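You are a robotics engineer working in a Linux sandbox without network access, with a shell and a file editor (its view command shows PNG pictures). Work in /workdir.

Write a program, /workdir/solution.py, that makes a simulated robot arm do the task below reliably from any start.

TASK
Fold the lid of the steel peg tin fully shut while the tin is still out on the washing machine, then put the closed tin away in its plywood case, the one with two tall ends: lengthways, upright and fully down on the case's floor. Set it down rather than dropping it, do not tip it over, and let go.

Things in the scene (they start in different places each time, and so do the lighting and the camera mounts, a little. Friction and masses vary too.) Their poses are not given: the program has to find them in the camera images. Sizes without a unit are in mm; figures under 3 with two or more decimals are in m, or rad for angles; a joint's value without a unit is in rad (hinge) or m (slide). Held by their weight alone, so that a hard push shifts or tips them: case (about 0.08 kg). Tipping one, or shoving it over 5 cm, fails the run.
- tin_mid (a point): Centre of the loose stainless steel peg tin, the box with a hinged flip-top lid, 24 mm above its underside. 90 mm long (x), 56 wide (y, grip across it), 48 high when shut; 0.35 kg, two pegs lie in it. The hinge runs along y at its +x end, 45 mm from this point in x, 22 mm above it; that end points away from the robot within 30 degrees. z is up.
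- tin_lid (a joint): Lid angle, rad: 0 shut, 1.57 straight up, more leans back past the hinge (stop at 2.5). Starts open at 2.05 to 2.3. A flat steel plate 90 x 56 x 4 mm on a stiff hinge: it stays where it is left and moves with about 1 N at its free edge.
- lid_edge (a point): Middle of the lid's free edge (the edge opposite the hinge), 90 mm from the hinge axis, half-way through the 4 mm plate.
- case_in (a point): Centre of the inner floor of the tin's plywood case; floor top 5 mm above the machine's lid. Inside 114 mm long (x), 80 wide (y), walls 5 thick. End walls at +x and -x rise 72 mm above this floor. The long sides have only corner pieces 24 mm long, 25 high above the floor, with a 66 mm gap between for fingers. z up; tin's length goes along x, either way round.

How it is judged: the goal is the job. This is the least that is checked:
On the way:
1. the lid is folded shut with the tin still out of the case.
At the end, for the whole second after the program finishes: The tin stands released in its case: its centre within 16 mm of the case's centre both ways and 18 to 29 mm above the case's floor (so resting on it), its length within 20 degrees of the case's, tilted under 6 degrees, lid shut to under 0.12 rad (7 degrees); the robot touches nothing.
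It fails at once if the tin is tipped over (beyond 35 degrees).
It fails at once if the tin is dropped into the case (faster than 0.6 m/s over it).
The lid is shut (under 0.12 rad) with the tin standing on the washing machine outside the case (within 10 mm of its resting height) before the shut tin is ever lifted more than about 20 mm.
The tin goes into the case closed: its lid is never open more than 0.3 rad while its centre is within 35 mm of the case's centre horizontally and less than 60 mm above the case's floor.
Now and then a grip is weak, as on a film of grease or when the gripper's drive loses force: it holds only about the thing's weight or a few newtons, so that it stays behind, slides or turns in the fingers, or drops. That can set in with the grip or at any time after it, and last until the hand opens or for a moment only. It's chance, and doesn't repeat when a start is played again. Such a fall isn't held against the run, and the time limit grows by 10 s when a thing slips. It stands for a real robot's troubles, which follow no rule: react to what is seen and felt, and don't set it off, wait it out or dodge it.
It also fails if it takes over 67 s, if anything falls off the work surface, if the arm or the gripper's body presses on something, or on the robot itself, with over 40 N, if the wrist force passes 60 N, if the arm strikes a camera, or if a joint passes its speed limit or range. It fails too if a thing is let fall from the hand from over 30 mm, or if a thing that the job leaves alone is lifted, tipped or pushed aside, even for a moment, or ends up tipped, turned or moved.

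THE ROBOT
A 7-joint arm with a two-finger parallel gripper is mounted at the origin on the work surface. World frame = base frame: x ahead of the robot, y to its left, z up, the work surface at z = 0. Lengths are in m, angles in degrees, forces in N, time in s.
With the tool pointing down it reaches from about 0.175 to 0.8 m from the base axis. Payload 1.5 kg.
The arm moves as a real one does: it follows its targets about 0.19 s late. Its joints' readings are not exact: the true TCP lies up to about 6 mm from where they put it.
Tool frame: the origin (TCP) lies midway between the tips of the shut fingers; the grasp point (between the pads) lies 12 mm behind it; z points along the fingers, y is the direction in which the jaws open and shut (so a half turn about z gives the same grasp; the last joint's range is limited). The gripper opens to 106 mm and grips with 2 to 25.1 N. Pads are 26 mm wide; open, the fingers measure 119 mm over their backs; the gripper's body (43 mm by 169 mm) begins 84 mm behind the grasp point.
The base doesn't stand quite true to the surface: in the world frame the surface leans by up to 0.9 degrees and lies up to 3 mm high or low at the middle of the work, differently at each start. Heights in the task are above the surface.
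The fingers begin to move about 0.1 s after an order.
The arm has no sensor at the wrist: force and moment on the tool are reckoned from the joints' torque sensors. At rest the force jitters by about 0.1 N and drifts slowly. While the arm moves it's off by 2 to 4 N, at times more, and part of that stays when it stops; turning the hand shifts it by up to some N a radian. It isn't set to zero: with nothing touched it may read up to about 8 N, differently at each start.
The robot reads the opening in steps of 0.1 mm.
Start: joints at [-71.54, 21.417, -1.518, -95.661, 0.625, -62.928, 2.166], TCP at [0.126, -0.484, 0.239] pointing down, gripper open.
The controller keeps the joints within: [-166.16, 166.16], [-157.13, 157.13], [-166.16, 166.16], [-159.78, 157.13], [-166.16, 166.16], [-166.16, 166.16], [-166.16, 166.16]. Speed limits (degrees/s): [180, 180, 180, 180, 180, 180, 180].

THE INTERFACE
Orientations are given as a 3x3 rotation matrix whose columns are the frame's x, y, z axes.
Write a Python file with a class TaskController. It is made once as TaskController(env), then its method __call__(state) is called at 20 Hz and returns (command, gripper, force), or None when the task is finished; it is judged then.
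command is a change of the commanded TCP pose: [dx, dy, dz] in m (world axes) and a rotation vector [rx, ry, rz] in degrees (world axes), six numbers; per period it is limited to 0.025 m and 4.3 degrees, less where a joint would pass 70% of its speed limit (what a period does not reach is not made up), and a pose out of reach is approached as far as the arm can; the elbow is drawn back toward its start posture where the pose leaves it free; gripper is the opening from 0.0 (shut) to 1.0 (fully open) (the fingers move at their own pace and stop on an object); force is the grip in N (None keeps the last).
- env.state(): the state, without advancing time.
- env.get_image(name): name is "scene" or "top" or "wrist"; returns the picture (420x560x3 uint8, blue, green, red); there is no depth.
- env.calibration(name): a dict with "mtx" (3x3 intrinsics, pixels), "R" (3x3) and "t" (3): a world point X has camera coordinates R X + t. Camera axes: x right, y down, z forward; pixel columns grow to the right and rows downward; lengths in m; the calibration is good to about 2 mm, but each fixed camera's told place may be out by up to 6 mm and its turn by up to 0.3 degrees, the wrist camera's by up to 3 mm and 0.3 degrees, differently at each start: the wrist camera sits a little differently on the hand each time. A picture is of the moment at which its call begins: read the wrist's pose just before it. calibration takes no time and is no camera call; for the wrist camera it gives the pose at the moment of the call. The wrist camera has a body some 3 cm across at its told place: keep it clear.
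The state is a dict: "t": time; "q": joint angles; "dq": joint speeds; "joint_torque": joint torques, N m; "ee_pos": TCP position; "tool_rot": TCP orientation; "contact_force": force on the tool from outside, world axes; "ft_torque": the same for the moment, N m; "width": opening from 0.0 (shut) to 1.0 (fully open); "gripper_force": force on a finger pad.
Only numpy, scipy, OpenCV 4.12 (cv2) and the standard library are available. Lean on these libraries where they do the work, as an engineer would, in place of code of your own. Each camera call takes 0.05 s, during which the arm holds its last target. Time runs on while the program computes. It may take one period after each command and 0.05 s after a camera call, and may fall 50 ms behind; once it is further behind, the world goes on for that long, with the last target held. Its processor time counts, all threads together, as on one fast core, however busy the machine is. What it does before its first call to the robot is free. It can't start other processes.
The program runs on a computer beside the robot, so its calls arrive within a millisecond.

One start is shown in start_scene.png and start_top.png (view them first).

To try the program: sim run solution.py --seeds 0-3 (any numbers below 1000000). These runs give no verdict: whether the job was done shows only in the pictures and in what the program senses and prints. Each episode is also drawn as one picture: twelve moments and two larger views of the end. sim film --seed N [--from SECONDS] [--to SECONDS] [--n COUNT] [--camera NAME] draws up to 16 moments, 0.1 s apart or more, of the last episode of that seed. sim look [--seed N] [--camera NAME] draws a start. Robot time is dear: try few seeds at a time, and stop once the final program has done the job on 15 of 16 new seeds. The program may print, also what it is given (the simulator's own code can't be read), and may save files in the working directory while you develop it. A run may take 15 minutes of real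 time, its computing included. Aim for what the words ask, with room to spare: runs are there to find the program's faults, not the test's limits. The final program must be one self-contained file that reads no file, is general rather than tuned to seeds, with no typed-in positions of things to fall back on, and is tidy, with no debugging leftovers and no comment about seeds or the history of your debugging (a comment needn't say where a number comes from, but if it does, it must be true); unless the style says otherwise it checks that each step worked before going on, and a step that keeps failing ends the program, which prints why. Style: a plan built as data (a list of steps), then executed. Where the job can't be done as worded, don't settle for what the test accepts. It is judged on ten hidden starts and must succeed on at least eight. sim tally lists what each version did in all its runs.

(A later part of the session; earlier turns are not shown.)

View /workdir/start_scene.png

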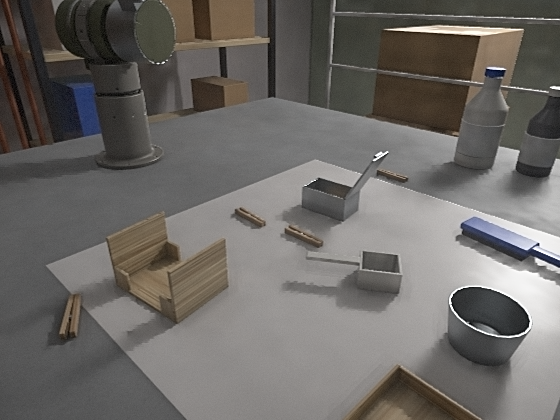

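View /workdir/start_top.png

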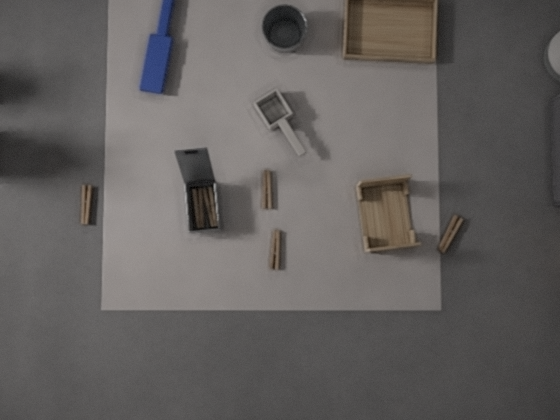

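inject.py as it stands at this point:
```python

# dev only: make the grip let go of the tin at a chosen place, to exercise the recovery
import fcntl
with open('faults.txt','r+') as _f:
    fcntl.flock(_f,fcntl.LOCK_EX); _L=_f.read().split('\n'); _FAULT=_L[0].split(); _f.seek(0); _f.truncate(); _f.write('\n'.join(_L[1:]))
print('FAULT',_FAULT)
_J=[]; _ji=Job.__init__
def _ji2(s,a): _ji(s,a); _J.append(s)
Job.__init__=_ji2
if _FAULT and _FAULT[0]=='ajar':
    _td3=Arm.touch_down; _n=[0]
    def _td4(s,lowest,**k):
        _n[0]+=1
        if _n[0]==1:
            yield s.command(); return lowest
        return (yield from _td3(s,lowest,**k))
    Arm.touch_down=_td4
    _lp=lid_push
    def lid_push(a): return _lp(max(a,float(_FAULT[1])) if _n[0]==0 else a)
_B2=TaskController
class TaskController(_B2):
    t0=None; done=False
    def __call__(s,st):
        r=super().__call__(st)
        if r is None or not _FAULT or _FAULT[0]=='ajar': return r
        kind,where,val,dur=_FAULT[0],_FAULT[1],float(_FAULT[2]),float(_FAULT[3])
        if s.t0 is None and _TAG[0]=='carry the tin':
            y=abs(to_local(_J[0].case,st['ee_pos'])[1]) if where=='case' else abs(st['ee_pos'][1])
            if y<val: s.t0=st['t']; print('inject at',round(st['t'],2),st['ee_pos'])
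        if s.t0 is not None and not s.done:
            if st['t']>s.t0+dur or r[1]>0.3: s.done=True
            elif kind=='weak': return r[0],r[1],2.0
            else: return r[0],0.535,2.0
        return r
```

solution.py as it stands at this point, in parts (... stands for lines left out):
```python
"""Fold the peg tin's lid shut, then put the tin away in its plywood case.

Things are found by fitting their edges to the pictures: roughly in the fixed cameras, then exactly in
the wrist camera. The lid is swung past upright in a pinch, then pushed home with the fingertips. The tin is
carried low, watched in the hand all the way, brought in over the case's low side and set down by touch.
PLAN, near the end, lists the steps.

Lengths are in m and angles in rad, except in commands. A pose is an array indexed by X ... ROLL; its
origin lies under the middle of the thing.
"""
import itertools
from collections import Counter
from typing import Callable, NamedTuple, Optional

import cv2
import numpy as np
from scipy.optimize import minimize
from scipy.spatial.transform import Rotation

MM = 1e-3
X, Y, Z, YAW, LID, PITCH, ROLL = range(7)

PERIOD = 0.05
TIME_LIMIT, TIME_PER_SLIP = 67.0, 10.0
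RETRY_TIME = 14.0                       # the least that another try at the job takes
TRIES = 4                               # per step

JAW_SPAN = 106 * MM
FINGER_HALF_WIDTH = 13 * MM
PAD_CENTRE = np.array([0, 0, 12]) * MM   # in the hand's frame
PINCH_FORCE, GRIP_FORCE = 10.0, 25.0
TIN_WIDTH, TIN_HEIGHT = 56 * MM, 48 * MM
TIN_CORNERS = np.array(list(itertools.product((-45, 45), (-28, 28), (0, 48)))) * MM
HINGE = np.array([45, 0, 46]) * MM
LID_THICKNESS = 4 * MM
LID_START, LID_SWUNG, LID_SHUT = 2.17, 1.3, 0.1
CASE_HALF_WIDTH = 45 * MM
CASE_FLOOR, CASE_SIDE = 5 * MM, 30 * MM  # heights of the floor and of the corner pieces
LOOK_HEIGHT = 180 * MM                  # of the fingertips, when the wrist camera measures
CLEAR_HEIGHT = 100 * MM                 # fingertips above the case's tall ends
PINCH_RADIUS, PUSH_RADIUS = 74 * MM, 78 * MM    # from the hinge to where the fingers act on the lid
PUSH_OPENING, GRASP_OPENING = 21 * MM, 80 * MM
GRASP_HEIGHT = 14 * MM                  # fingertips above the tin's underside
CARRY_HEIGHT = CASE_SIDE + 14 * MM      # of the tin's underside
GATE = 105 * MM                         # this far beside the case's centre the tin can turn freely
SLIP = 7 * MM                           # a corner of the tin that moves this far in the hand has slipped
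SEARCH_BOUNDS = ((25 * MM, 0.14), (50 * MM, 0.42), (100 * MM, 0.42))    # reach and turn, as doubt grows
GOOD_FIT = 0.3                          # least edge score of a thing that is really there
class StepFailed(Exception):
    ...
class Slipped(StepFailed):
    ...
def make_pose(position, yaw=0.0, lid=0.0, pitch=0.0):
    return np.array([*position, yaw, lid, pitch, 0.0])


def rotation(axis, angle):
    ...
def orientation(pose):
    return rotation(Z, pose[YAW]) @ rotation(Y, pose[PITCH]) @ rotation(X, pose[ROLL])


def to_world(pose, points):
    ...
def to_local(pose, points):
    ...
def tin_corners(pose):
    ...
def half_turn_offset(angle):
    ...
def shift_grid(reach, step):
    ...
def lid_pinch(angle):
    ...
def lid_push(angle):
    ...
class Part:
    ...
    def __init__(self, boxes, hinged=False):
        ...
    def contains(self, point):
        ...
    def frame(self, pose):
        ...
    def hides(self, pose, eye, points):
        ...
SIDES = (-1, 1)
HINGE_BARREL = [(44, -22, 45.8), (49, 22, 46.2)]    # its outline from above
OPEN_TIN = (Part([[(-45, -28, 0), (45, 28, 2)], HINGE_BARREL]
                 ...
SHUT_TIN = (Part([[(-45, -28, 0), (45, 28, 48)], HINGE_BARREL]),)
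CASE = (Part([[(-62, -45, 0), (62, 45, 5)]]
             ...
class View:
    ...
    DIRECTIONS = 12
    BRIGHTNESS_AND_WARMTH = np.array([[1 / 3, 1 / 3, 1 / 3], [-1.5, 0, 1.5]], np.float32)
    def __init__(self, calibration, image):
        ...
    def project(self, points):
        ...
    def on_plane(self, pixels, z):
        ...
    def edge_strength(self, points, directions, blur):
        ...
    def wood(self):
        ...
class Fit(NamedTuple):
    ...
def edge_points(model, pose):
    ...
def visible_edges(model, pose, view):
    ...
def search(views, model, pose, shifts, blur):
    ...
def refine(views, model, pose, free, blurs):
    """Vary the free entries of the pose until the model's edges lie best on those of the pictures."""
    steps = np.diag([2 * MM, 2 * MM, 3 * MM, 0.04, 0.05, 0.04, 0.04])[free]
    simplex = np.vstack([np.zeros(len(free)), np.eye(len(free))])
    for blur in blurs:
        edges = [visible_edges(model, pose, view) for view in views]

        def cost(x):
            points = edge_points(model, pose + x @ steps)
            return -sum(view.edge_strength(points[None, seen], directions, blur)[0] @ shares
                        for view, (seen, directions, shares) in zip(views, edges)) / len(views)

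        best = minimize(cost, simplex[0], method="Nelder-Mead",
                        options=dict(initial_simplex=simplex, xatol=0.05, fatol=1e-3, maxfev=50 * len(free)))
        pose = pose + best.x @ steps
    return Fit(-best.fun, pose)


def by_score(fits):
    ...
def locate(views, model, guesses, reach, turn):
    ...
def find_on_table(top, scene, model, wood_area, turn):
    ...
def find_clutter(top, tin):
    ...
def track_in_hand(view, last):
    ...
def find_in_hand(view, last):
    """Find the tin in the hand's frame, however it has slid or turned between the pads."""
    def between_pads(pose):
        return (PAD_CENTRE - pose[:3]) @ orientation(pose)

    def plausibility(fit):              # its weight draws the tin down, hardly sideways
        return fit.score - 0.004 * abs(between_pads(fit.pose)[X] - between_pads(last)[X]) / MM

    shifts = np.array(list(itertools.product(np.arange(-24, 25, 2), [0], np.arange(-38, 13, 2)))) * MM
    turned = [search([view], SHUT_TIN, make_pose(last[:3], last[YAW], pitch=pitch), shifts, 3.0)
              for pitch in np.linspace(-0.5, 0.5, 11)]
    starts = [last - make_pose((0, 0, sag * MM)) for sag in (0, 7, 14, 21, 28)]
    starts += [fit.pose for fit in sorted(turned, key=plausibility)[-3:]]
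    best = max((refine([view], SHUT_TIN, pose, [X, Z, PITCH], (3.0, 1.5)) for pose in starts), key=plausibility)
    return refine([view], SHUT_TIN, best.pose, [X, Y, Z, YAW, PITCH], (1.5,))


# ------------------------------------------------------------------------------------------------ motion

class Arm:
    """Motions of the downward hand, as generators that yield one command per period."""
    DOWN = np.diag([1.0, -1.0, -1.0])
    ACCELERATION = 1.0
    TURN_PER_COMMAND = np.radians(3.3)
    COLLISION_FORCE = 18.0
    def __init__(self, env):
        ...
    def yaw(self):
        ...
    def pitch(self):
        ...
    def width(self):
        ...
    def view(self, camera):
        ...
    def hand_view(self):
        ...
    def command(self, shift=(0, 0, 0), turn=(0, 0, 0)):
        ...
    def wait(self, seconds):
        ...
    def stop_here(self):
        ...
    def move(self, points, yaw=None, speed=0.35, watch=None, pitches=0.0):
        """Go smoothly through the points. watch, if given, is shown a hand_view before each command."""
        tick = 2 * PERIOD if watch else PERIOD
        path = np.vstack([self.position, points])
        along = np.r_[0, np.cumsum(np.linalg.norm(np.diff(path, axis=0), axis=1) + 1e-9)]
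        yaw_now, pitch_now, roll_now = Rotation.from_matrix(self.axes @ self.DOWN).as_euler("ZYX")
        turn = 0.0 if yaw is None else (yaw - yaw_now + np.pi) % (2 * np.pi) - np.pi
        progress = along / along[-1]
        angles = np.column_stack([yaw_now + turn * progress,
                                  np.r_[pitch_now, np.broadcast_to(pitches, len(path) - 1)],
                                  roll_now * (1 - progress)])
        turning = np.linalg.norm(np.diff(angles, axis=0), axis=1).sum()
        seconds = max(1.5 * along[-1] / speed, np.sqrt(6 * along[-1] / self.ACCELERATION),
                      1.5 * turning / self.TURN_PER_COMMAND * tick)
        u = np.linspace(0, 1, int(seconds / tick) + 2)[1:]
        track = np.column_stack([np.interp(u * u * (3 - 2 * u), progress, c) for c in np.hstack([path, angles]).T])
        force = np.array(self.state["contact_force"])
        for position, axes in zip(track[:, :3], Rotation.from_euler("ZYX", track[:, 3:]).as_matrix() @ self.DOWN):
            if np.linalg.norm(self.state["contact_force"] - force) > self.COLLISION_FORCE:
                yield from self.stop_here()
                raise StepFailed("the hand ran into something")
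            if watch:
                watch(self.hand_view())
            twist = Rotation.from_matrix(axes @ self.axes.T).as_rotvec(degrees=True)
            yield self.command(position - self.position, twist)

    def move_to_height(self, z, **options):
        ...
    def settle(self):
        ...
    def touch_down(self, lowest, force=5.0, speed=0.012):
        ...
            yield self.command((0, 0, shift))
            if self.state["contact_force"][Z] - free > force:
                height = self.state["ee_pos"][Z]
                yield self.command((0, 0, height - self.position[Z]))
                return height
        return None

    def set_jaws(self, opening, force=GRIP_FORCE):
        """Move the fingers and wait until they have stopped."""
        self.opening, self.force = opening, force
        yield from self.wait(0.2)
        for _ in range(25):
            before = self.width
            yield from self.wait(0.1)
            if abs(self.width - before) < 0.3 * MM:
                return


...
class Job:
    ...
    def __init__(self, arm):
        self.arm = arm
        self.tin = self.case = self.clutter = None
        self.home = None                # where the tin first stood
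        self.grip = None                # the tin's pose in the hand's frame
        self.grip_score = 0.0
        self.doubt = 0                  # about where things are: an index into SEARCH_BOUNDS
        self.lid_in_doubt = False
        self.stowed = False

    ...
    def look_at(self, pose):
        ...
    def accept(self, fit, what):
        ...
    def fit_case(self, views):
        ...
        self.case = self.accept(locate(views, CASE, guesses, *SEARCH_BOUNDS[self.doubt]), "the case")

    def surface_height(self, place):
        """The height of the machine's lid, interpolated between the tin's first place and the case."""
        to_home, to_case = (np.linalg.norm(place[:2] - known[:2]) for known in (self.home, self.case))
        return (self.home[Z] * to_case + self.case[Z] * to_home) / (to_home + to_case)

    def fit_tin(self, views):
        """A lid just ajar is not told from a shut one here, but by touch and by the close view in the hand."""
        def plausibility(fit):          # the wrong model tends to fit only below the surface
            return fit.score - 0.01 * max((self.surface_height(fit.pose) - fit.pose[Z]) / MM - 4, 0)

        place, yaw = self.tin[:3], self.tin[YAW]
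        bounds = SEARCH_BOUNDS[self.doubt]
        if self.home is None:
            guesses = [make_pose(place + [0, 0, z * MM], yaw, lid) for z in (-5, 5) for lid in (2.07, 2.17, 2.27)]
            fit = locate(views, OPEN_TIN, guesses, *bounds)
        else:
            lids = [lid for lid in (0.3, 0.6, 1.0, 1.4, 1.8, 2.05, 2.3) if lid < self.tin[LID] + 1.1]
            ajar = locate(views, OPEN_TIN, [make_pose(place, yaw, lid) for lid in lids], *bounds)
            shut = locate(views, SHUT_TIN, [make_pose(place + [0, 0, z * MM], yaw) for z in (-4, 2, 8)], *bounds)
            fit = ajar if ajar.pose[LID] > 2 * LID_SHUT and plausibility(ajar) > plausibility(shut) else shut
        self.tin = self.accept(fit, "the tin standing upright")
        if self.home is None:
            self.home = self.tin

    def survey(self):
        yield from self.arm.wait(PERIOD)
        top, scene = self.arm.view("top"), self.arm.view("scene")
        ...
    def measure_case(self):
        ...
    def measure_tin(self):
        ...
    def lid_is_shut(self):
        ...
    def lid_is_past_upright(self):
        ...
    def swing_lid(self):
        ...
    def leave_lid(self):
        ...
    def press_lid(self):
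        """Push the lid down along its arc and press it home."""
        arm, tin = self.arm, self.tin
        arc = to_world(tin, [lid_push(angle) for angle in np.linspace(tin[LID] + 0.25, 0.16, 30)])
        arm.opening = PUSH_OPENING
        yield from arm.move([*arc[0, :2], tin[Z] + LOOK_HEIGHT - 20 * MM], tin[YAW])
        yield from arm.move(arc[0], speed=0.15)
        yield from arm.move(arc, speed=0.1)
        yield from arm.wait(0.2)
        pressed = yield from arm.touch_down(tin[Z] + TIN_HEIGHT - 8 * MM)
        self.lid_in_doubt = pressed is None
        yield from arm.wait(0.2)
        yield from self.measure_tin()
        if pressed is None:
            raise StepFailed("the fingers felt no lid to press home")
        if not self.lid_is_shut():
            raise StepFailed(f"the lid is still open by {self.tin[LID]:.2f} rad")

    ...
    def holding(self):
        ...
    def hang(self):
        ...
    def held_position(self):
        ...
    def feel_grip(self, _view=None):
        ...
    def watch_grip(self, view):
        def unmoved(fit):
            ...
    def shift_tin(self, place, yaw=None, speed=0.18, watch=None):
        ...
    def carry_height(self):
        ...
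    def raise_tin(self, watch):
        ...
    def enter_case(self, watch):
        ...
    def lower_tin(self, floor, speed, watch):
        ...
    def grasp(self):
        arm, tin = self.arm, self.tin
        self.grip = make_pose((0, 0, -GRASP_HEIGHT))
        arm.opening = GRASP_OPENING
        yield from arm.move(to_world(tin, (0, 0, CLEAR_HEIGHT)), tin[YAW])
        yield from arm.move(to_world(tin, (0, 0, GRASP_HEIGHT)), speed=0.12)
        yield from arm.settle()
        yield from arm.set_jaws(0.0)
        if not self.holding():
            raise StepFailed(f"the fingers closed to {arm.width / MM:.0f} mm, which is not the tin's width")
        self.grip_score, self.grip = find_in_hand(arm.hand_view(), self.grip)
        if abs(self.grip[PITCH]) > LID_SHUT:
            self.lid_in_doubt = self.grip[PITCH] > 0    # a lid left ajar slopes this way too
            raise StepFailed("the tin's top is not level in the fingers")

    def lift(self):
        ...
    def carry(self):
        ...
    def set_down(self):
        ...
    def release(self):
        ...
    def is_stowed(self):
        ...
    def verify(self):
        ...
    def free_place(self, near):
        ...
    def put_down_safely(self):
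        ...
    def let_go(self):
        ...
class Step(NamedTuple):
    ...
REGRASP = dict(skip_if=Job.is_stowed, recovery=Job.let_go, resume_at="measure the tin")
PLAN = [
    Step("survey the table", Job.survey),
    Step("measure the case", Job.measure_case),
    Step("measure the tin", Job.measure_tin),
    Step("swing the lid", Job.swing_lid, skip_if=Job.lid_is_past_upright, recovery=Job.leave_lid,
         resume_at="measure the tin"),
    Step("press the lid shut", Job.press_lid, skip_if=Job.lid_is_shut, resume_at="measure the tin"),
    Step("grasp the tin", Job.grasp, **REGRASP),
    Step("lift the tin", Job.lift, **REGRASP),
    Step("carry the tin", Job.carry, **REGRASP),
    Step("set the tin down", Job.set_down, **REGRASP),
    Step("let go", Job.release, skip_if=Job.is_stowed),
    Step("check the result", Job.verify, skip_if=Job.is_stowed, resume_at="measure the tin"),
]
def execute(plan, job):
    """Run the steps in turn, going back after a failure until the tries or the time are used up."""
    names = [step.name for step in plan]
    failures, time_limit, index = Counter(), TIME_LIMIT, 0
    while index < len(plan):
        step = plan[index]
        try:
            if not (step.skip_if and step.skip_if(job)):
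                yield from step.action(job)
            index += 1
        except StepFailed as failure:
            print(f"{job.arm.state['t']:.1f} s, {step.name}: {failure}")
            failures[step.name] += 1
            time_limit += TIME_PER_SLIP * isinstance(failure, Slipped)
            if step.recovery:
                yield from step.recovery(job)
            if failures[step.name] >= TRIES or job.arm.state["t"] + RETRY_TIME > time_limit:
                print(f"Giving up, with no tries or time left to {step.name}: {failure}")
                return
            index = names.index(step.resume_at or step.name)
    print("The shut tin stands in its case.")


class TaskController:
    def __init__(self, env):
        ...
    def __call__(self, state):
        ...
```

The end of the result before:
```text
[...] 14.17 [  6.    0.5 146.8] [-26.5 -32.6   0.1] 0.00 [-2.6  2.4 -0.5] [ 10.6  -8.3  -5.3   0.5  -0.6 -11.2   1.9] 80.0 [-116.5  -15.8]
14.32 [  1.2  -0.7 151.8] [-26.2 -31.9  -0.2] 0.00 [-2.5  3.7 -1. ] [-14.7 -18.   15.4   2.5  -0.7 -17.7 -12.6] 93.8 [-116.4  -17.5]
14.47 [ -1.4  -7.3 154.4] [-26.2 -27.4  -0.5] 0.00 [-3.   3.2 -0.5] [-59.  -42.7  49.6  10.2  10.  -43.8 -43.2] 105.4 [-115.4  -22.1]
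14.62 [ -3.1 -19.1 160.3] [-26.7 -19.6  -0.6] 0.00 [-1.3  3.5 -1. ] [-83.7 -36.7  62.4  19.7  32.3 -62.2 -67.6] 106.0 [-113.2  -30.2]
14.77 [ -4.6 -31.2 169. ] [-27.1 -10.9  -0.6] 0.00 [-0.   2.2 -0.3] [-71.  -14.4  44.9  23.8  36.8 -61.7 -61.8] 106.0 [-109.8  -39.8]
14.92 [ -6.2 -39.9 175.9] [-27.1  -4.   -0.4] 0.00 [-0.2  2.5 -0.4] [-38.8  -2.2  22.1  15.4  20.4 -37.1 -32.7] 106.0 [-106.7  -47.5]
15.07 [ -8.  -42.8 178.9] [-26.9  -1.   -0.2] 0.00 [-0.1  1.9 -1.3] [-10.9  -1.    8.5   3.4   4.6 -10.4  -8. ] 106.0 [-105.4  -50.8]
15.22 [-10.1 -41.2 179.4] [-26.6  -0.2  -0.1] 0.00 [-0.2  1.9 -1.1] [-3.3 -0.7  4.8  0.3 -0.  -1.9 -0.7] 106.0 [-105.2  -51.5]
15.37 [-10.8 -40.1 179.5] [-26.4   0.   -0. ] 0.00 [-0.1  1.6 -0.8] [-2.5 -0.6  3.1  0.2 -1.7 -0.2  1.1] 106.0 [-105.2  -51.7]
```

```bash
cd /workdir; python3 - <<'E'
s=open('solution.py').read()
def rep(a,b):
    global s
    assert s.count(a)==1,a
    s=s.replace(a,b)
rep("def set_jaws(self, opening, force=GRIP_FORCE):","def set_jaws(self, opening, force=None):")
rep("self.opening, self.force = opening, force\n","self.opening, self.force = opening, force or self.force\n")
rep("arm.set_jaws(0.0)","arm.set_jaws(0.0, GRIP_FORCE)")
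rep("turning = np.linalg.norm(np.diff(angles, axis=0), axis=1).sum()","turning = np.linalg.norm(np.diff(angles, axis=0) * self.TURN_COST, axis=1).sum()")
rep("    COLLISION_FORCE =","    TURN_COST = (1.0, 1.35, 1.35)       # yaw, pitch, roll: tilting swings the whole arm\n    COLLISION_FORCE =")
open('solution.py','w').write(s)
s=open('inject.py').read()
s=s.replace("_n[0]==1","_n[0]==2").replace("if _n[0]==0 else","if _n[0]<=1 else")
s=s.replace("        if s.t0 is None and _TAG[0]=='carry the tin':","""        if s.t0 is None and where=='lid' and _TAG[0]=='swing the lid' and st['gripper_force']>5 and abs(_J[0].arm.pitch)<0.05: s.t0=st['t']; print('inject',st['t'])
        if s.t0 is None and where=='lift' and _TAG[0]=='lift the tin': s.t0=st['t']; print('inject',st['t'])
        if s.t0 is None and where in('case','world') and _TAG[0]=='carry the tin':""")
open('inject.py','w').write(s)
E
printf 'open world 0.06 0.6\nopen lid 0 20\nweak case 0.1 20\najar 0.2\nweak lift 0 20\n' > faults.txt
cat solution.py wrap.py inject.py > devf.py; sim run devf.py --seeds 13-17; sim tally | tail -2
```

```text
seed 13: ran (66.63 s, 5.53 s of it while the program computed)
  peaks (forces smoothed over 0.04 s; joint_speed as a share of its limit): {'wrist_N': 13.2, 'joint_speed': 0.41}
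  printed:
    FAULT ['open', 'lid', '0', '20']
      measure the case: case 0.55 [ 0.5246  0.1887  0.0046 -0.4913  2.17  ]
      measure the tin: open 0.62 [ 0.4722 -0.1379 -0.0001 -0.232   2.2957]
    inject 13.4083
      t=15.6 touch None
      swing the lid: open 0.59 [ 0.4684 -0.1374  0.0004 -0.2416  2.0285]
      swing the lid: shut 0.52 [ 0.461  -0.1366 -0.016  -0.2399  0.    ]
    19.3 s, swing the lid: the lid is still open by 2.03 rad
      measure the tin: open 0.60 [ 0.4687 -0.1375  0.0006 -0.2407  2.0237]
      measure the tin: shut 0.52 [ 0.4614 -0.1365 -0.0152 -0.24    0.    ]
      t=27.8 touch 6.9
      swing the lid: open 0.53 [ 0.4665 -0.139  -0.0003 -0.2504  1.312 ]
      swing the lid: shut 0.41 [ 0.4656 -0.1404 -0.0082 -0.247   0.    ]
      t=36.2 touch 10.3
      press the lid shut: open 0.55 [ 0.4655 -0.1388 -0.004  -0.2616  0.0591]
      press the lid shut: shut 0.58 [ 0.4661 -0.1386  0.0013 -0.2527  0.    ]
      grip 0.52 [-0.0003 -0.0014 -0.0134 -0.0011 -0.0028]
      inhand 0.47 [-0.0006 -0.0013 -0.0201 -0.0016  0.0025]
    44.0 s, carry the tin: the tin slid in the fingers
      inhand 0.47 [-0.0007 -0.0013 -0.0202 -0.001   0.0041]
      t=46.8 touch 20.0
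      measure the tin: open 0.56 [ 0.4658 -0.1267 -0.0056 -0.2727  0.0716]
      measure the tin: shut 0.59 [ 0.4668 -0.1262  0.0017 -0.2699  0.    ]
      grip 0.52 [-0.0009 -0.0014 -0.0139 -0.0028 -0.0006]
      t=61.0 touch 10.3
      check the result: open 0.67 [ 0.5254  0.1881  0.0075 -0.4909 -0.    ]
      check the result: shut 0.69 [ 0.5255  0.1881  0.0073 -0.49    0.    ]
      check the result: case 0.54 [ 0.5242  0.1884  0.0046 -0.4913  2.17  ]
    The shut tin stands in its case.
    saved data/r_222747526.pkl
seed 14: ran (62.42 s, 9.02 s of it while the program computed)
  peaks (forces smoothed over 0.04 s; joint_speed as a share of its limit): {'wrist_N': 9.02, 'joint_speed': 0.42}
  printed:
    FAULT ['open', 'world', '0.06', '0.6']
      measure the case: case 0.51 [ 0.52    0.1501 -0.0001  0.219   2.17  ]
      measure the tin: open 0.56 [ 0.5166 -0.1678  0.0018  0.3715  2.1607]
      t=14.4 touch 6.1
      swing the lid: open 0.48 [ 0.5136 -0.1675  0.0004  0.3444  1.3256]
      swing the lid: shut 0.37 [ 0.5178 -0.1667  0.0024  0.3381  0.    ]
      t=22.7 touch 10.6
      press the lid shut: open 0.54 [ 0.5114 -0.1691  0.0022  0.3294 -0.0188]
      press the lid shut: shut 0.57 [ 0.5114 -0.169   0.0018  0.329   0.    ]
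      grip 0.49 [ 0.0003 -0.0003 -0.0137  0.0025 -0.0133]
    inject at 31.43 [ 0.5275 -0.0528  0.0601]
      inhand 0.46 [-0.0003 -0.0007 -0.0275 -0.0013 -0.0081]
    31.6 s, carry the tin: the tin slid in the fingers
      inhand 0.21 [-0.0088 -0.0006 -0.0259  0.0203 -0.097 ]
    while putting the tin down: the tin left the fingers
      measure the tin: open 0.46 [ 0.511   0.0306 -0.0041  0.5829  0.052 ]
      measure the tin: shut 0.49 [ 0.5113  0.0305 -0.002   0.5823  0.    ]
      measure the tin: case 0.52 [0.5188 0.1493 0.     0.2249 2.17  ]
    41.8 s, grasp the tin: the fingers closed to 62 mm, which is not the tin's width
      measure the tin: open 0.43 [ 0.5133  0.027  -0.0188  0.6193  0.2671]
      measure the tin: shut 0.54 [0.5153 0.0271 0.0002 0.5875 0.    ]
      measure the tin: case 0.44 [0.52   0.149  0.0013 0.2268 2.17  ]
      grip 0.49 [ 0.0002 -0.0004 -0.0135 -0.0002 -0.0099]
      t=56.9 touch 10.6
      check the result: open 0.49 [0.516  0.1486 0.0007 0.2048 0.8283]
      check the result: shut 0.55 [0.5206 0.1483 0.0024 0.2318 0.    ]
      check the result: case 0.49 [ 0.5196  0.1501 -0.0008  0.2219  2.17  ]
    The shut tin stands in its case.
    saved data/r_222748261.pkl
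seed 15: ran (55.74 s, 4.59 s of it while the program computed)
  peaks (forces smoothed over 0.04 s; joint_speed as a share of its limit): {'wrist_N': 14.05, 'joint_speed': 0.31}
  printed:
    FAULT ['ajar', '0.2']
      measure the case: case 0.54 [ 0.5108 -0.1975 -0.001  -0.1503  2.17  ]
      measure the tin: open 0.59 [ 0.5131  0.1892  0.0014 -0.461   2.2666]
      t=13.5 touch 7.3
      swing the lid: open 0.43 [ 0.5096  0.1917 -0.0012 -0.3871  1.3524]
      swing the lid: shut 0.38 [ 0.5092  0.1923 -0.0094 -0.3779  0.    ]
      press the lid shut: open 0.60 [ 0.5093  0.1924  0.001  -0.3815  0.1964]
      press the lid shut: shut 0.54 [ 0.51    0.1926  0.0097 -0.3804  0.    ]
    27.1 s, grasp the tin: the tin's top is not level in the fingers
      t=28.3 touch 20.3
      measure the tin: open 0.57 [ 0.5103  0.1963  0.0015 -0.3815  0.181 ]
      measure the tin: shut 0.53 [ 0.5108  0.1965  0.0073 -0.3876  0.    ]
      t=36.5 touch 3.0
      press the lid shut: open 0.55 [ 0.5108  0.1965  0.0017 -0.3806  0.0274]
      press the lid shut: shut 0.59 [ 0.5107  0.1965  0.0032 -0.383   0.    ]
      grip 0.51 [-0.      0.0024 -0.0153  0.0016  0.0056]
      t=50.2 touch 11.9
      check the result: open 0.53 [ 0.5065 -0.1968 -0.0025 -0.1614  0.8198]
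      check the result: shut 0.64 [ 0.5102 -0.1979  0.0006 -0.1561  0.    ]
      check the result: case 0.52 [ 0.5107 -0.1974 -0.0013 -0.1482  2.17  ]
    The shut tin stands in its case.
    saved data/r_222754627.pkl
seed 16: ran (42.13 s, 3.48 s of it while the program computed)
  peaks (forces smoothed over 0.04 s; joint_speed as a share of its limit): {'wrist_N': 10.84, 'joint_speed': 0.41}
  printed:
    FAULT ['weak', 'case', '0.1', '20']
      measure the case: case 0.54 [0.4987 0.1562 0.0051 0.3594 2.17  ]
      measure the tin: open 0.60 [ 0.5135 -0.2096  0.0048 -0.1399  2.2378]
      t=15.0 touch 5.8
      swing the lid: open 0.49 [ 0.5129 -0.2092  0.0037 -0.1449  1.2955]
      swing the lid: shut 0.42 [ 0.512  -0.2101 -0.0052 -0.1555  0.    ]
      t=23.5 touch 10.4
      press the lid shut: open 0.56 [ 0.5113 -0.2091  0.0059 -0.1579 -0.0518]
      press the lid shut: shut 0.59 [ 0.5112 -0.2089  0.005  -0.1583  0.    ]
      grip 0.51 [ 0.0003  0.0006 -0.0129  0.0013 -0.0044]
    inject at 33.65 [0.5329 0.0669 0.0614]
      t=36.7 touch 12.1
      check the result: open 0.50 [0.5053 0.1592 0.0095 0.341  0.3952]
      check the result: shut 0.58 [0.4989 0.1559 0.0066 0.3539 0.    ]
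      check the result: case 0.52 [0.4986 0.156  0.0056 0.3594 2.17  ]
    The shut tin stands in its case.
    saved data/r_222724588.pkl
seed 17: ran (50.0 s, 4.7 s of it while the program computed)
  peaks (forces smoothed over 0.04 s; joint_speed as a share of its limit): {'wrist_N': 10.78, 'joint_speed': 0.39}
  printed:
    FAULT ['weak', 'lift', '0', '20']
      measure the case: case 0.56 [ 0.4837 -0.181   0.0019  0.1191  2.17  ]
      measure the tin: open 0.58 [ 0.5258  0.1341  0.0052 -0.1439  2.0277]
      t=12.8 touch 7.8
      swing the lid: open 0.53 [ 0.5214  0.134   0.0022 -0.1161  1.3722]
      swing the lid: shut 0.47 [ 0.5207  0.1339 -0.0085 -0.129   0.    ]
      t=21.3 touch 10.9
      press the lid shut: open 0.55 [ 0.5222  0.1341 -0.0004 -0.1239  0.0569]
      press the lid shut: shut 0.59 [ 0.5226  0.1344  0.0048 -0.118   0.    ]
      grip 0.51 [-0.0009  0.     -0.0146  0.      0.0034]
    inject 27.5583
      inhand 0.54 [ 0.0022  0.0002 -0.0271 -0.0059 -0.0701]
    28.3 s, lift the tin: the tin slid in the fingers
      inhand 0.53 [ 0.0037  0.0002 -0.0365 -0.0018 -0.0972]
      t=30.1 touch 36.3
      measure the tin: open 0.57 [ 0.5217  0.1338 -0.0059 -0.1141  0.0881]
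      measure the tin: shut 0.60 [ 0.5228  0.1344  0.0044 -0.1239  0.    ]
      grip 0.52 [-0.0018 -0.0003 -0.0149  0.0038  0.0163]
      t=44.5 touch 10.8
      check the result: open 0.60 [ 0.4897 -0.1801  0.0089  0.1056  0.1234]
      check the result: shut 0.67 [ 0.4844 -0.1812  0.0055  0.1168  0.    ]
      check the result: case 0.59 [ 0.4836 -0.1813  0.0022  0.1153  2.17  ]
    The shut tin stands in its case.
    saved data/r_222769087.pkl
seed 13 drawn, picture: /workdir/pics/film_34_13.png
seed 14 drawn, picture: /workdir/pics/film_34_14.png
seed 15 drawn, picture: /workdir/pics/film_34_15.png
seed 16 drawn, picture: /workdir/pics/film_34_16.png
seed 17 drawn, picture: /workdir/pics/film_34_17.png
5 run
version 8, devf.py: 5 runs, on seeds 13-17; peak wrist force 14 N, highest fall 12 mm, largest shift of a thing to be left alone 10 mm
The program as it stands hasn't run.
```

```bash
cd /workdir; python3 - <<'E'
s=open('solution.py').read()
def rep(a,b):
    global s
    assert s.count(a)==1,a
    s=s.replace(a,b)
rep(s[s.index("    def fit_tin("):s.index("        self.tin = self.accept(fit")],'''    def fit_tin(self, views):
        """An open tin looks much like a shut one from above, so that is only tried once the lid was felt to shut."""
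        def plausibility(fit):          # the wrong model tends to fit only below the surface
            return fit.score - 0.01 * max((self.surface_height(fit.pose) - fit.pose[Z]) / MM - 4, 0)

        def guesses(rises, lids):
            return [make_pose(self.tin[:3] + [0, 0, z * MM], self.tin[YAW], lid) for z in rises for lid in lids]

        bounds = SEARCH_BOUNDS[self.doubt]
        lids = [lid for lid in (0.3, 0.6, 1.0, 1.3, 1.6, 1.9, 2.1, 2.3)
                if abs(lid - self.tin[LID]) < 1.1 or bounds is SEARCH_BOUNDS[-1]]
        fit = locate(views, OPEN_TIN, guesses((-4, 4) if self.home is None else (0,), lids), *bounds)
        if self.tin[LID] < 2 * LID_SHUT:
            shut = locate(views, SHUT_TIN, guesses((-4, 2, 8), (0,)), *bounds)
            if fit.pose[LID] < 1.5 * LID_SHUT or plausibility(shut) > plausibility(fit):
                fit = shut
''')
rep("        self.lid_in_doubt = False\n","        self.lid_in_doubt = True        # until it has been felt to shut\n")
rep('''TIN_HEIGHT - 8 * MM)
        self.lid_in_doubt = pressed is None
''','''TIN_HEIGHT - 12 * MM)
        self.lid_in_doubt = pressed is None
        if pressed is not None:
            self.tin = make_pose(tin[:3], tin[YAW])
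''')
rep("self.lid_in_doubt = self.grip[PITCH] > 0    #","self.lid_in_doubt = self.grip[PITCH] > 0    #")
rep("X, Y, Z, YAW, LID, PITCH, ROLL = range(7)","X, Y, Z, YAW, LID, PITCH = range(6)")
rep("X ... ROLL","X ... PITCH")
rep("yaw, lid, pitch, 0.0])","yaw, lid, pitch])")
rep(" @ rotation(X, pose[ROLL])","")
rep("0.04, 0.05, 0.04, 0.04])","0.04, 0.05, 0.04])")
open('solution.py','w').write(s)
E
sed -n '1,62p;300,760p' solution.py; awk 'length>120' solution.py
```

```text
"""Fold the peg tin's lid shut, then put the tin away in its plywood case.

Things are found by fitting their edges to the pictures: roughly in the fixed cameras, then exactly in
the wrist camera. The lid is swung past upright in a pinch, then pushed home with the fingertips. The tin is
carried low, watched in the hand all the way, brought in over the case's low side and set down by touch.
PLAN, near the end, lists the steps.

Lengths are in m and angles in rad, except in commands. A pose is an array indexed by X ... PITCH; its
origin lies under the middle of the thing.
"""
import itertools
from collections import Counter
from typing import Callable, NamedTuple, Optional

import cv2
import numpy as np
from scipy.optimize import minimize
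from scipy.spatial.transform import Rotation

MM = 1e-3
X, Y, Z, YAW, LID, PITCH = range(6)

PERIOD = 0.05
TIME_LIMIT, TIME_PER_SLIP = 67.0, 10.0
RETRY_TIME = 14.0                       # the least that another try at the job takes
TRIES = 4                               # per step

JAW_SPAN = 106 * MM
FINGER_HALF_WIDTH = 13 * MM
PAD_CENTRE = np.array([0, 0, 12]) * MM   # in the hand's frame
PINCH_FORCE, GRIP_FORCE = 10.0, 25.0

TIN_WIDTH, TIN_HEIGHT = 56 * MM, 48 * MM
TIN_CORNERS = np.array(list(itertools.product((-45, 45), (-28, 28), (0, 48)))) * MM
HINGE = np.array([45, 0, 46]) * MM
LID_THICKNESS = 4 * MM
LID_START, LID_SWUNG, LID_SHUT = 2.17, 1.3, 0.1
CASE_HALF_WIDTH = 45 * MM
CASE_FLOOR, CASE_SIDE = 5 * MM, 30 * MM  # heights of the floor and of the corner pieces

LOOK_HEIGHT = 180 * MM                  # of the fingertips, when the wrist camera measures
CLEAR_HEIGHT = 100 * MM                 # fingertips above the case's tall ends
PINCH_RADIUS, PUSH_RADIUS = 74 * MM, 78 * MM    # from the hinge to where the fingers act on the lid
PUSH_OPENING, GRASP_OPENING = 21 * MM, 80 * MM
GRASP_HEIGHT = 14 * MM                  # fingertips above the tin's underside
CARRY_HEIGHT = CASE_SIDE + 14 * MM      # of the tin's underside
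GATE = 105 * MM                         # this far beside the case's centre the tin can turn freely
SLIP = 7 * MM                           # a corner of the tin that moves this far in the hand has slipped
SEARCH_BOUNDS = ((25 * MM, 0.14), (50 * MM, 0.42), (100 * MM, 0.42))    # reach and turn, as doubt grows
GOOD_FIT = 0.3                          # least edge score of a thing that is really there


class StepFailed(Exception):
    """A step did not have the effect that it should have."""


class Slipped(StepFailed):
    """The tin moved in the fingers or left them."""


# ---------------------------------------------------------------------------------------------- geometry

    def between_pads(pose):
        return (PAD_CENTRE - pose[:3]) @ orientation(pose)

    def plausibility(fit):              # its weight draws the tin down, hardly sideways
        return fit.score - 0.004 * abs(between_pads(fit.pose)[X] - between_pads(last)[X]) / MM

    shifts = np.array(list(itertools.product(np.arange(-24, 25, 2), [0], np.arange(-38, 13, 2)))) * MM
    turned = [search([view], SHUT_TIN, make_pose(last[:3], last[YAW], pitch=pitch), shifts, 3.0)
              for pitch in np.linspace(-0.5, 0.5, 11)]
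    starts = [last - make_pose((0, 0, sag * MM)) for sag in (0, 7, 14, 21, 28)]
    starts += [fit.pose for fit in sorted(turned, key=plausibility)[-3:]]
    best = max((refine([view], SHUT_TIN, pose, [X, Z, PITCH], (3.0, 1.5)) for pose in starts), key=plausibility)
    return refine([view], SHUT_TIN, best.pose, [X, Y, Z, YAW, PITCH], (1.5,))


# ------------------------------------------------------------------------------------------------ motion

class Arm:
    """Motions of the downward hand, as generators that yield one command per period."""
    DOWN = np.diag([1.0, -1.0, -1.0])
    ACCELERATION = 1.0
    TURN_PER_COMMAND = np.radians(3.3)
    TURN_COST = (1.0, 1.35, 1.35)       # yaw, pitch, roll: tilting swings the whole arm
    COLLISION_FORCE = 18.0

    def __init__(self, env):
        self.env = env
        self.state = env.state()
        self.position = np.array(self.state["ee_pos"])      # as commanded
        self.axes = np.array(self.state["tool_rot"])
        self.opening, self.force = JAW_SPAN, GRIP_FORCE

    @property
    def yaw(self):
        return np.arctan2(self.axes[1, 0], self.axes[0, 0])

    @property
    def pitch(self):
        return -np.arcsin(self.axes[2, 0])

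    @property
    def width(self):
        return self.state["width"] * JAW_SPAN

    def view(self, camera):
        return View(self.env.calibration(camera), self.env.get_image(camera))

    def hand_view(self):
        """The wrist picture, with its camera placed in the hand's frame: origin at the TCP, z up the fingers."""
        state, camera = self.env.state(), self.env.calibration("wrist")
        camera = dict(mtx=camera["mtx"], R=camera["R"] @ state["tool_rot"] @ self.DOWN,
                      t=camera["R"] @ state["ee_pos"] + camera["t"])
        return View(camera, self.env.get_image("wrist"))

    def command(self, shift=(0, 0, 0), turn=(0, 0, 0)):
        self.position = self.position + shift
        self.axes = Rotation.from_rotvec(turn, degrees=True).as_matrix() @ self.axes
        return np.r_[shift, turn]

    def wait(self, seconds):
        for _ in range(round(seconds / PERIOD)):
            yield self.command()

    def stop_here(self):
        """Take back the part of the command that the arm has not yet carried out."""
        for shift in [(self.state["ee_pos"] - self.position) / 3] * 3:
            yield self.command(shift)

    def move(self, points, yaw=None, speed=0.35, watch=None, pitches=0.0):
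        """Go smoothly through the points. watch, if given, is shown a hand_view before each command."""
        tick = 2 * PERIOD if watch else PERIOD
        path = np.vstack([self.position, points])
        along = np.r_[0, np.cumsum(np.linalg.norm(np.diff(path, axis=0), axis=1) + 1e-9)]
        yaw_now, pitch_now, roll_now = Rotation.from_matrix(self.axes @ self.DOWN).as_euler("ZYX")
        turn = 0.0 if yaw is None else (yaw - yaw_now + np.pi) % (2 * np.pi) - np.pi
        progress = along / along[-1]
        angles = np.column_stack([yaw_now + turn * progress,
                                  np.r_[pitch_now, np.broadcast_to(pitches, len(path) - 1)],
                                  roll_now * (1 - progress)])
        turning = np.linalg.norm(np.diff(angles, axis=0) * self.TURN_COST, axis=1).sum()
        seconds = max(1.5 * along[-1] / speed, np.sqrt(6 * along[-1] / self.ACCELERATION),
                      1.5 * turning / self.TURN_PER_COMMAND * tick)
        u = np.linspace(0, 1, int(seconds / tick) + 2)[1:]
        track = np.column_stack([np.interp(u * u * (3 - 2 * u), progress, c) for c in np.hstack([path, angles]).T])
        force = np.array(self.state["contact_force"])
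        for position, axes in zip(track[:, :3], Rotation.from_euler("ZYX", track[:, 3:]).as_matrix() @ self.DOWN):
            if np.linalg.norm(self.state["contact_force"] - force) > self.COLLISION_FORCE:
                yield from self.stop_here()
                raise StepFailed("the hand ran into something")
            if watch:
                watch(self.hand_view())
            twist = Rotation.from_matrix(axes @ self.axes.T).as_rotvec(degrees=True)
            yield self.command(position - self.position, twist)

    def move_to_height(self, z, **options):
        yield from self.move([*self.position[:2], z], **options)

    def settle(self):
        """Let the arm come to rest in free space, and take its reading there as the commanded pose."""
        yield from self.wait(0.3)
        for _ in range(10):
            before = np.array(self.state["ee_pos"])
            yield self.command()
            if np.linalg.norm(self.state["ee_pos"] - before) < 0.2 * MM:
                break
        miss = np.linalg.norm(self.state["ee_pos"] - self.position)
        self.position, self.axes = np.array(self.state["ee_pos"]), np.array(self.state["tool_rot"])
        if miss > 20 * MM:
            raise StepFailed(f"the arm stopped {miss / MM:.0f} mm from its target")

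    def touch_down(self, lowest, force=5.0, speed=0.012):
        """Sink until something pushes back. Returns the height at which it did, or None."""
        free = self.state["contact_force"][Z]
        sinking = int(max(self.position[Z] - lowest, 0) / (speed * PERIOD))
        for shift in [-speed * PERIOD] * sinking + [0] * 5:
            yield self.command((0, 0, shift))
            if self.state["contact_force"][Z] - free > force:
                height = self.state["ee_pos"][Z]
                yield self.command((0, 0, height - self.position[Z]))
                return height
        return None

    def set_jaws(self, opening, force=None):
        """Move the fingers and wait until they have stopped."""
        self.opening, self.force = opening, force or self.force
        yield from self.wait(0.2)
        for _ in range(25):
            before = self.width
            yield from self.wait(0.1)
            if abs(self.width - before) < 0.3 * MM:
                return


# ----------------------------------------------------------------------------------------------- the job

class Job:
    """What is known about the scene, and the steps of the job. A step that did not work raises StepFailed."""

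    def __init__(self, arm):
        self.arm = arm
        self.tin = self.case = self.clutter = None
        self.home = None                # where the tin first stood
        self.grip = None                # the tin's pose in the hand's frame
        self.grip_score = 0.0
        self.doubt = 0                  # about where things are: an index into SEARCH_BOUNDS
        self.lid_in_doubt = True        # until it has been felt to shut
        self.stowed = False

    # Looking

    def look_at(self, pose):
        """Two wrist pictures of a thing, from above and to either side."""
        if self.arm.position[Z] < pose[Z] + CLEAR_HEIGHT:
            yield from self.arm.move_to_height(pose[Z] + CLEAR_HEIGHT, speed=0.2)
        self.arm.opening = JAW_SPAN
        stations = to_world(pose, [(-10 * MM, side * 40 * MM, LOOK_HEIGHT) for side in SIDES])
        views = []
        for station in sorted(stations, key=lambda s: np.linalg.norm(s - self.arm.position)):
            yield from self.arm.move(station, pose[YAW])
            yield from self.arm.settle()
            views.append(self.arm.view("wrist"))
        return views

    def accept(self, fit, what):
        if fit.score < GOOD_FIT or abs(fit.pose[Z]) > 45 * MM:
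            self.doubt = min(self.doubt + 1, len(SEARCH_BOUNDS) - 1)
            raise StepFailed(f"the wrist camera cannot make out {what}")
        return fit.pose

    def fit_case(self, views):
        guesses = [self.case + make_pose((0, 0, z * MM)) for z in (-8, -4, 0, 4, 8)]
        self.case = self.accept(locate(views, CASE, guesses, *SEARCH_BOUNDS[self.doubt]), "the case")

    def surface_height(self, place):
        """The height of the machine's lid, interpolated between the tin's first place and the case."""
        to_home, to_case = (np.linalg.norm(place[:2] - known[:2]) for known in (self.home, self.case))
        return (self.home[Z] * to_case + self.case[Z] * to_home) / (to_home + to_case)

    def fit_tin(self, views):
        """An open tin looks much like a shut one from above, so that is only tried once the lid was felt to shut."""
        def plausibility(fit):          # the wrong model tends to fit only below the surface
            return fit.score - 0.01 * max((self.surface_height(fit.pose) - fit.pose[Z]) / MM - 4, 0)

        def guesses(rises, lids):
            return [make_pose(self.tin[:3] + [0, 0, z * MM], self.tin[YAW], lid) for z in rises for lid in lids]

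        bounds = SEARCH_BOUNDS[self.doubt]
        lids = [lid for lid in (0.3, 0.6, 1.0, 1.3, 1.6, 1.9, 2.1, 2.3)
                if abs(lid - self.tin[LID]) < 1.1 or bounds is SEARCH_BOUNDS[-1]]
        fit = locate(views, OPEN_TIN, guesses((-4, 4) if self.home is None else (0,), lids), *bounds)
        if self.tin[LID] < 2 * LID_SHUT:
            shut = locate(views, SHUT_TIN, guesses((-4, 2, 8), (0,)), *bounds)
            if fit.pose[LID] < 1.5 * LID_SHUT or plausibility(shut) > plausibility(fit):
                fit = shut
        self.tin = self.accept(fit, "the tin standing upright")
        if self.home is None:
            self.home = self.tin

    def survey(self):
        yield from self.arm.wait(PERIOD)
        top, scene = self.arm.view("top"), self.arm.view("scene")
        tin = find_on_table(top, scene, OPEN_TIN, wood_area=(5e-4, 6e-3), turn=1.0)
        case = find_on_table(top, scene, CASE, wood_area=(6e-3, 2.5e-2), turn=np.pi / 2)
        for name, fit in (("tin", tin), ("case", case)):
            if fit is None or fit.score < GOOD_FIT:
                raise StepFailed(f"the fixed cameras do not show the {name}")
        self.tin, self.case = tin.pose, case.pose
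        self.clutter = find_clutter(top, self.tin)

    def measure_case(self):
        self.fit_case((yield from self.look_at(self.case)))

    def measure_tin(self):
        """Measure the tin, and the case as well if the tin is close enough to have moved it."""
        views = yield from self.look_at(self.tin)
        self.fit_tin(views)
        if np.linalg.norm(self.tin[:2] - self.case[:2]) < GATE + 25 * MM:
            self.fit_case(views)
        self.doubt = 0
        x, y, z = to_local(self.case, self.tin[:3])
        self.stowed = (max(abs(x), abs(y)) < 14 * MM and z < CASE_FLOOR + 7 * MM
                       and abs(half_turn_offset(self.tin[YAW] - self.case[YAW])) < 0.28)

    # The lid

    def lid_is_shut(self):
        return self.tin[LID] < LID_SHUT and not self.lid_in_doubt

    def lid_is_past_upright(self):
        return self.tin[LID] < LID_SWUNG + 0.2

    def swing_lid(self):
        """Turn the lid past upright by its side edges. A push would, on a slick surface, slide the tin instead."""
        arm, tin = self.arm, self.tin
        pinches = np.array([lid_pinch(angle) for angle in np.linspace(tin[LID], LID_SWUNG, 30)])
        arc, pitches = to_world(tin, pinches[:, :3]), pinches[:, 3]
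        arc[:, Z] += np.linspace(0, 2 * MM, len(arc))       # rather ease the hinge up than press it down
        up_the_fingers = orientation(make_pose(arc[0], tin[YAW], pitch=pitches[0]))[:, Z]
        arm.opening = GRASP_OPENING
        yield from arm.move(arc[0] + 60 * MM * up_the_fingers, tin[YAW], pitches=pitches[0])
        yield from arm.move(arc[0], speed=0.15, pitches=pitches[0])
        yield from arm.settle()
        yield from arm.set_jaws(0.0, PINCH_FORCE)
        if not self.holding():
            raise StepFailed(f"the fingers closed to {arm.width / MM:.0f} mm, which is not the lid's width")
        yield from arm.move(arc[1:], speed=0.045, pitches=pitches[1:])
        yield from arm.wait(0.2)
        yield from arm.touch_down(arm.position[Z] - 6 * MM, force=3.0)
        yield from self.leave_lid()
        yield from self.measure_tin()
        if not self.lid_is_past_upright():
            raise StepFailed(f"the lid is still open by {self.tin[LID]:.2f} rad")

    def leave_lid(self):
        yield from self.arm.set_jaws(GRASP_OPENING)
        yield from self.arm.move(self.arm.position - 55 * MM * self.arm.axes[:, Z], pitches=self.arm.pitch)

    def press_lid(self):
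        """Push the lid down along its arc and press it home."""
        arm, tin = self.arm, self.tin
        arc = to_world(tin, [lid_push(angle) for angle in np.linspace(tin[LID] + 0.25, 0.16, 30)])
        arm.opening = PUSH_OPENING
        yield from arm.move([*arc[0, :2], tin[Z] + LOOK_HEIGHT - 20 * MM], tin[YAW])
        yield from arm.move(arc[0], speed=0.15)
        yield from arm.move(arc, speed=0.1)
        yield from arm.wait(0.2)
        pressed = yield from arm.touch_down(tin[Z] + TIN_HEIGHT - 12 * MM)
        self.lid_in_doubt = pressed is None
        if pressed is not None:
            self.tin = make_pose(tin[:3], tin[YAW])
        yield from arm.wait(0.2)
        yield from self.measure_tin()
        if pressed is None:
            raise StepFailed("the fingers felt no lid to press home")
        if not self.lid_is_shut():
            raise StepFailed(f"the lid is still open by {self.tin[LID]:.2f} rad")

    # The tin in the hand

    def holding(self):
        return abs(self.arm.width - TIN_WIDTH) < 4 * MM

    def hang(self):
        """How far the tin's lowest corner is below the fingertips."""
        return -tin_corners(self.grip)[:, Z].min()

    def held_position(self):
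        """The middle of the held tin, at the height of its lowest corner."""
        middle = tin_corners(self.grip).mean(axis=0)
        return self.arm.position + rotation(Z, self.arm.yaw) @ [middle[X], middle[Y], -self.hang()]

    def feel_grip(self, _view=None):
        if not self.holding():
            raise Slipped("the tin left the fingers")

    def watch_grip(self, view):
        def unmoved(fit):
            return np.linalg.norm(tin_corners(fit.pose) - tin_corners(self.grip), axis=1).max() < SLIP

        self.feel_grip()
        fit = track_in_hand(view, self.grip)
        if not (unmoved(fit) and fit.score > 0.6 * self.grip_score) and not unmoved(find_in_hand(view, self.grip)):
            raise Slipped("the tin slid in the fingers")

    def shift_tin(self, place, yaw=None, speed=0.18, watch=None):
        """Bring held_position to the place, in a straight line."""
        yaw = self.arm.yaw if yaw is None else yaw
        offset = rotation(Z, yaw - self.arm.yaw) @ (self.held_position() - self.arm.position)
        yield from self.arm.move(place - offset, yaw, speed, watch)

    def carry_height(self):
        return max(self.case[Z], self.home[Z]) + CARRY_HEIGHT

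    def raise_tin(self, watch):
        yield from self.shift_tin([*self.held_position()[:2], self.carry_height()], speed=0.08, watch=watch)

    def enter_case(self, watch):
        yaw = self.arm.yaw + half_turn_offset(self.case[YAW] - self.arm.yaw - self.grip[YAW])
        yield from self.shift_tin([*self.case[:2], self.held_position()[Z]], yaw, 0.1, watch)

    def lower_tin(self, floor, speed, watch):
        """Lower the tin onto the floor. Returns how far above the floor it met something, or None."""
        landing = floor + self.hang()
        if self.arm.position[Z] > landing + 8 * MM:
            yield from self.arm.move_to_height(landing + 8 * MM, speed=speed, watch=watch)
        yield from self.arm.wait(0.3)
        self.feel_grip()
        height = yield from self.arm.touch_down(floor + 2 * MM)
        return None if height is None else height - landing

    def grasp(self):
        arm, tin = self.arm, self.tin
        self.grip = make_pose((0, 0, -GRASP_HEIGHT))
        arm.opening = GRASP_OPENING
        yield from arm.move(to_world(tin, (0, 0, CLEAR_HEIGHT)), tin[YAW])
        yield from arm.move(to_world(tin, (0, 0, GRASP_HEIGHT)), speed=0.12)
        yield from arm.settle()
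        yield from arm.set_jaws(0.0, GRIP_FORCE)
        if not self.holding():
            raise StepFailed(f"the fingers closed to {arm.width / MM:.0f} mm, which is not the tin's width")
        self.grip_score, self.grip = find_in_hand(arm.hand_view(), self.grip)
        if abs(self.grip[PITCH]) > LID_SHUT:
            self.lid_in_doubt = self.grip[PITCH] > 0    # a lid left ajar slopes this way too
            raise StepFailed("the tin's top is not level in the fingers")

    def lift(self):
        yield from self.raise_tin(self.watch_grip)
        yield from self.arm.wait(0.2)
        view = self.arm.hand_view()
        self.watch_grip(view)
        self.grip_score, self.grip = track_in_hand(view, self.grip)     # now clear of its own shadow

    def carry(self):
        """Line the tin up beside the case, then bring it in between the tall ends."""
        x, y, _ = to_local(self.case, self.held_position())
        side, z = np.copysign(GATE, y), self.carry_height() - self.case[Z]
        yaw = self.arm.yaw + half_turn_offset(self.case[YAW] - self.arm.yaw - self.grip[YAW])
        if abs(x) > 6 * MM or abs(y) > GATE or abs(yaw - self.arm.yaw) > 0.1:
            if abs(y) < GATE:
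                yield from self.shift_tin(to_world(self.case, (x, side, z)), watch=self.watch_grip)
            yield from self.shift_tin(to_world(self.case, (0, side, z)), yaw, watch=self.watch_grip)
        yield from self.enter_case(self.watch_grip)

    def set_down(self):
        gap = yield from self.lower_tin(self.case[Z] + CASE_FLOOR, 0.06, self.watch_grip)
        if gap is None:
            raise StepFailed("the case's floor was not felt")
        if gap > 7 * MM:
            raise StepFailed("the tin caught on something above the case's floor")

    def release(self):
        self.tin = make_pose(self.held_position(), self.arm.yaw)
        yield from self.arm.set_jaws(GRASP_OPENING)
        if self.arm.width < GRASP_OPENING - 5 * MM:
            raise StepFailed("the fingers did not open")

    def is_stowed(self):
        return self.stowed

    def verify(self):
        yield from self.measure_tin()
        if not self.stowed:
            raise StepFailed("the tin does not stand square on the case's floor")
        if not self.lid_is_shut():
            raise StepFailed("the lid has come open")

    # Recovery

    def free_place(self, near):
        """The nearest place on this side of the case with room for the tin and the open fingers."""
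        places = near + shift_grid(120 * MM, 8 * MM)
        beside = to_local(self.case, places)[:, Y] * np.sign(to_local(self.case, near)[Y])
        places = np.vstack([places[beside > GATE - 15 * MM], [*self.home[:2], near[Z]]])
        for place in places[np.argsort(np.linalg.norm(places - near, axis=1))]:
            around = np.abs(to_local(make_pose(place, self.arm.yaw), self.clutter)[:, :2])
            if np.all(place[:2] == self.home[:2]) or not np.all(around < np.array([55, 45]) * MM, axis=1).any():
                return place

    def put_down_safely(self):
        """Set a badly held tin down: in the case if it is already over it, else on a free place if it can get there."""
        self.grip = find_in_hand(self.arm.hand_view(), self.grip).pose
        here = self.held_position()
        x, y, z = to_local(self.case, here)
        over_case = z > CASE_SIDE - 6 * MM and abs(y) < CASE_HALF_WIDTH + TIN_WIDTH / 2
        if abs(x) < 20 * MM and (over_case or abs(y) < 14 * MM):
            if over_case:
                yield from self.enter_case(self.feel_grip)
            yield from self.lower_tin(self.case[Z] + CASE_FLOOR, 0.05, self.feel_grip)
            return
        place = self.free_place(here)
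        airborne = here[Z] - self.surface_height(here) > 14 * MM
        overlap = TIN_HEIGHT - self.hang()
        if np.linalg.norm(place - here) > 8 * MM and overlap > (12 if airborne else 24) * MM:
            if not airborne:
                yield from self.raise_tin(self.feel_grip)
            yield from self.shift_tin([*place[:2], self.held_position()[Z]], watch=self.feel_grip)
            self.grip = find_in_hand(self.arm.hand_view(), self.grip).pose
        yield from self.lower_tin(self.surface_height(self.held_position()), 0.05, self.feel_grip)

    def let_go(self):
        """Get the tin out of the hand, as gently as the grip allows, so that it can be gripped afresh."""
        yield from self.arm.wait(0.3)
        try:
            if self.holding():
                yield from self.put_down_safely()
        except StepFailed as failure:
            print(f"while putting the tin down: {failure}")
        here = self.held_position()
        self.tin = make_pose([*here[:2], self.surface_height(here)], self.arm.yaw)
        self.doubt = 1
        yield from self.arm.set_jaws(GRASP_OPENING)


class Step(NamedTuple):
    name: str
    action: Callable
    skip_if: Optional[Callable] = None
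    recovery: Optional[Callable] = None     # run after a failure
    resume_at: Optional[str] = None         # where to go on after a failure, if not at this step


REGRASP = dict(skip_if=Job.is_stowed, recovery=Job.let_go, resume_at="measure the tin")
PLAN = [
    Step("survey the table", Job.survey),
    Step("measure the case", Job.measure_case),
    Step("measure the tin", Job.measure_tin),
    Step("swing the lid", Job.swing_lid, skip_if=Job.lid_is_past_upright, recovery=Job.leave_lid,
         resume_at="measure the tin"),
    Step("press the lid shut", Job.press_lid, skip_if=Job.lid_is_shut, resume_at="measure the tin"),
    Step("grasp the tin", Job.grasp, **REGRASP),
    Step("lift the tin", Job.lift, **REGRASP),
    Step("carry the tin", Job.carry, **REGRASP),
    Step("set the tin down", Job.set_down, **REGRASP),
    Step("let go", Job.release, skip_if=Job.is_stowed),
    Step("check the result", Job.verify, skip_if=Job.is_stowed, resume_at="measure the tin"),
]


def execute(plan, job):
    """Run the steps in turn, going back after a failure until the tries or the time are used up."""
    names = [step.name for step in plan]
```

```bash
cd /workdir; python3 - <<'E'
s=open('solution.py').read()
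def rep(a,b,n=1):
    global s
    assert s.count(a)==n,a
    s=s.replace(a,b)
rep('''    def enter_case(self, watch):
        yaw = self.arm.yaw + half_turn_offset(self.case[YAW] - self.arm.yaw - self.grip[YAW])
        yield from self.shift_tin([*self.case[:2], self.held_position()[Z]], yaw, 0.1, watch)
''','''    def lengthways_yaw(self):
        """The hand's nearest yaw that lays the held tin along the case."""
        return self.arm.yaw + half_turn_offset(self.case[YAW] - self.arm.yaw - self.grip[YAW])

    def enter_case(self, watch):
        yield from self.shift_tin([*self.case[:2], self.held_position()[Z]], self.lengthways_yaw(), 0.1, watch)
''')
rep("        yaw = self.arm.yaw + half_turn_offset(self.case[YAW] - self.arm.yaw - self.grip[YAW])\n        if abs(x)","        yaw = self.lengthways_yaw()\n        if abs(x)")
rep('''            if step.recovery:
                yield from step.recovery(job)
''','''            try:
                if step.recovery:
                    yield from step.recovery(job)
            except StepFailed as setback:
                print(f"Giving up, since the recovery failed too: {setback}")
                return
''')
rep("An open tin looks much like a shut one from above, so that is only tried once the lid was felt to shut.","From above an open tin's rim passes for a shut lid, so SHUT_TIN is tried only if the lid should be down.")
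rep("def set_jaws(self, opening, force=None):","def set_jaws(self, opening, force=None):")
rep("    def feel_grip(self, _view=None):\n","    def feel_grip(self, _view=None):\n        \"\"\"Check only that the tin is still between the fingers.\"\"\"\n")
rep("    def watch_grip(self, view):\n","    def watch_grip(self, view):\n        \"\"\"Check that the tin is still where it was gripped.\"\"\"\n")
open('solution.py','w').write(s)
E
sim run solution.py --seeds 100-103
```

```text
seed 100: ran (40.74 s, 2.74 s of it while the program computed)
  peaks (forces smoothed over 0.04 s; joint_speed as a share of its limit): {'wrist_N': 9.89, 'joint_speed': 0.48}
  printed:
    The shut tin stands in its case.
seed 101: ran (53.35 s, 4.75 s of it while the program computed)
  peaks (forces smoothed over 0.04 s; joint_speed as a share of its limit): {'wrist_N': 10.4, 'joint_speed': 0.35}
  printed:
    29.6 s, lift the tin: the tin slid in the fingers
    The shut tin stands in its case.
seed 102: ran (39.81 s, 3.06 s of it while the program computed)
  peaks (forces smoothed over 0.04 s; joint_speed as a share of its limit): {'wrist_N': 9.73, 'joint_speed': 0.36}
  printed:
    The shut tin stands in its case.
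seed 103: ran (52.31 s, 4.46 s of it while the program computed)
  peaks (forces smoothed over 0.04 s; joint_speed as a share of its limit): {'wrist_N': 11.59, 'joint_speed': 0.34}
  printed:
    29.7 s, lift the tin: the tin slid in the fingers
    The shut tin stands in its case.
seed 100 drawn, picture: /workdir/pics/film_38_100.png
seed 101 drawn, picture: /workdir/pics/film_38_101.png
seed 102 drawn, picture: /workdir/pics/film_38_102.png
seed 103 drawn, picture: /workdir/pics/film_38_103.png
4 run
```

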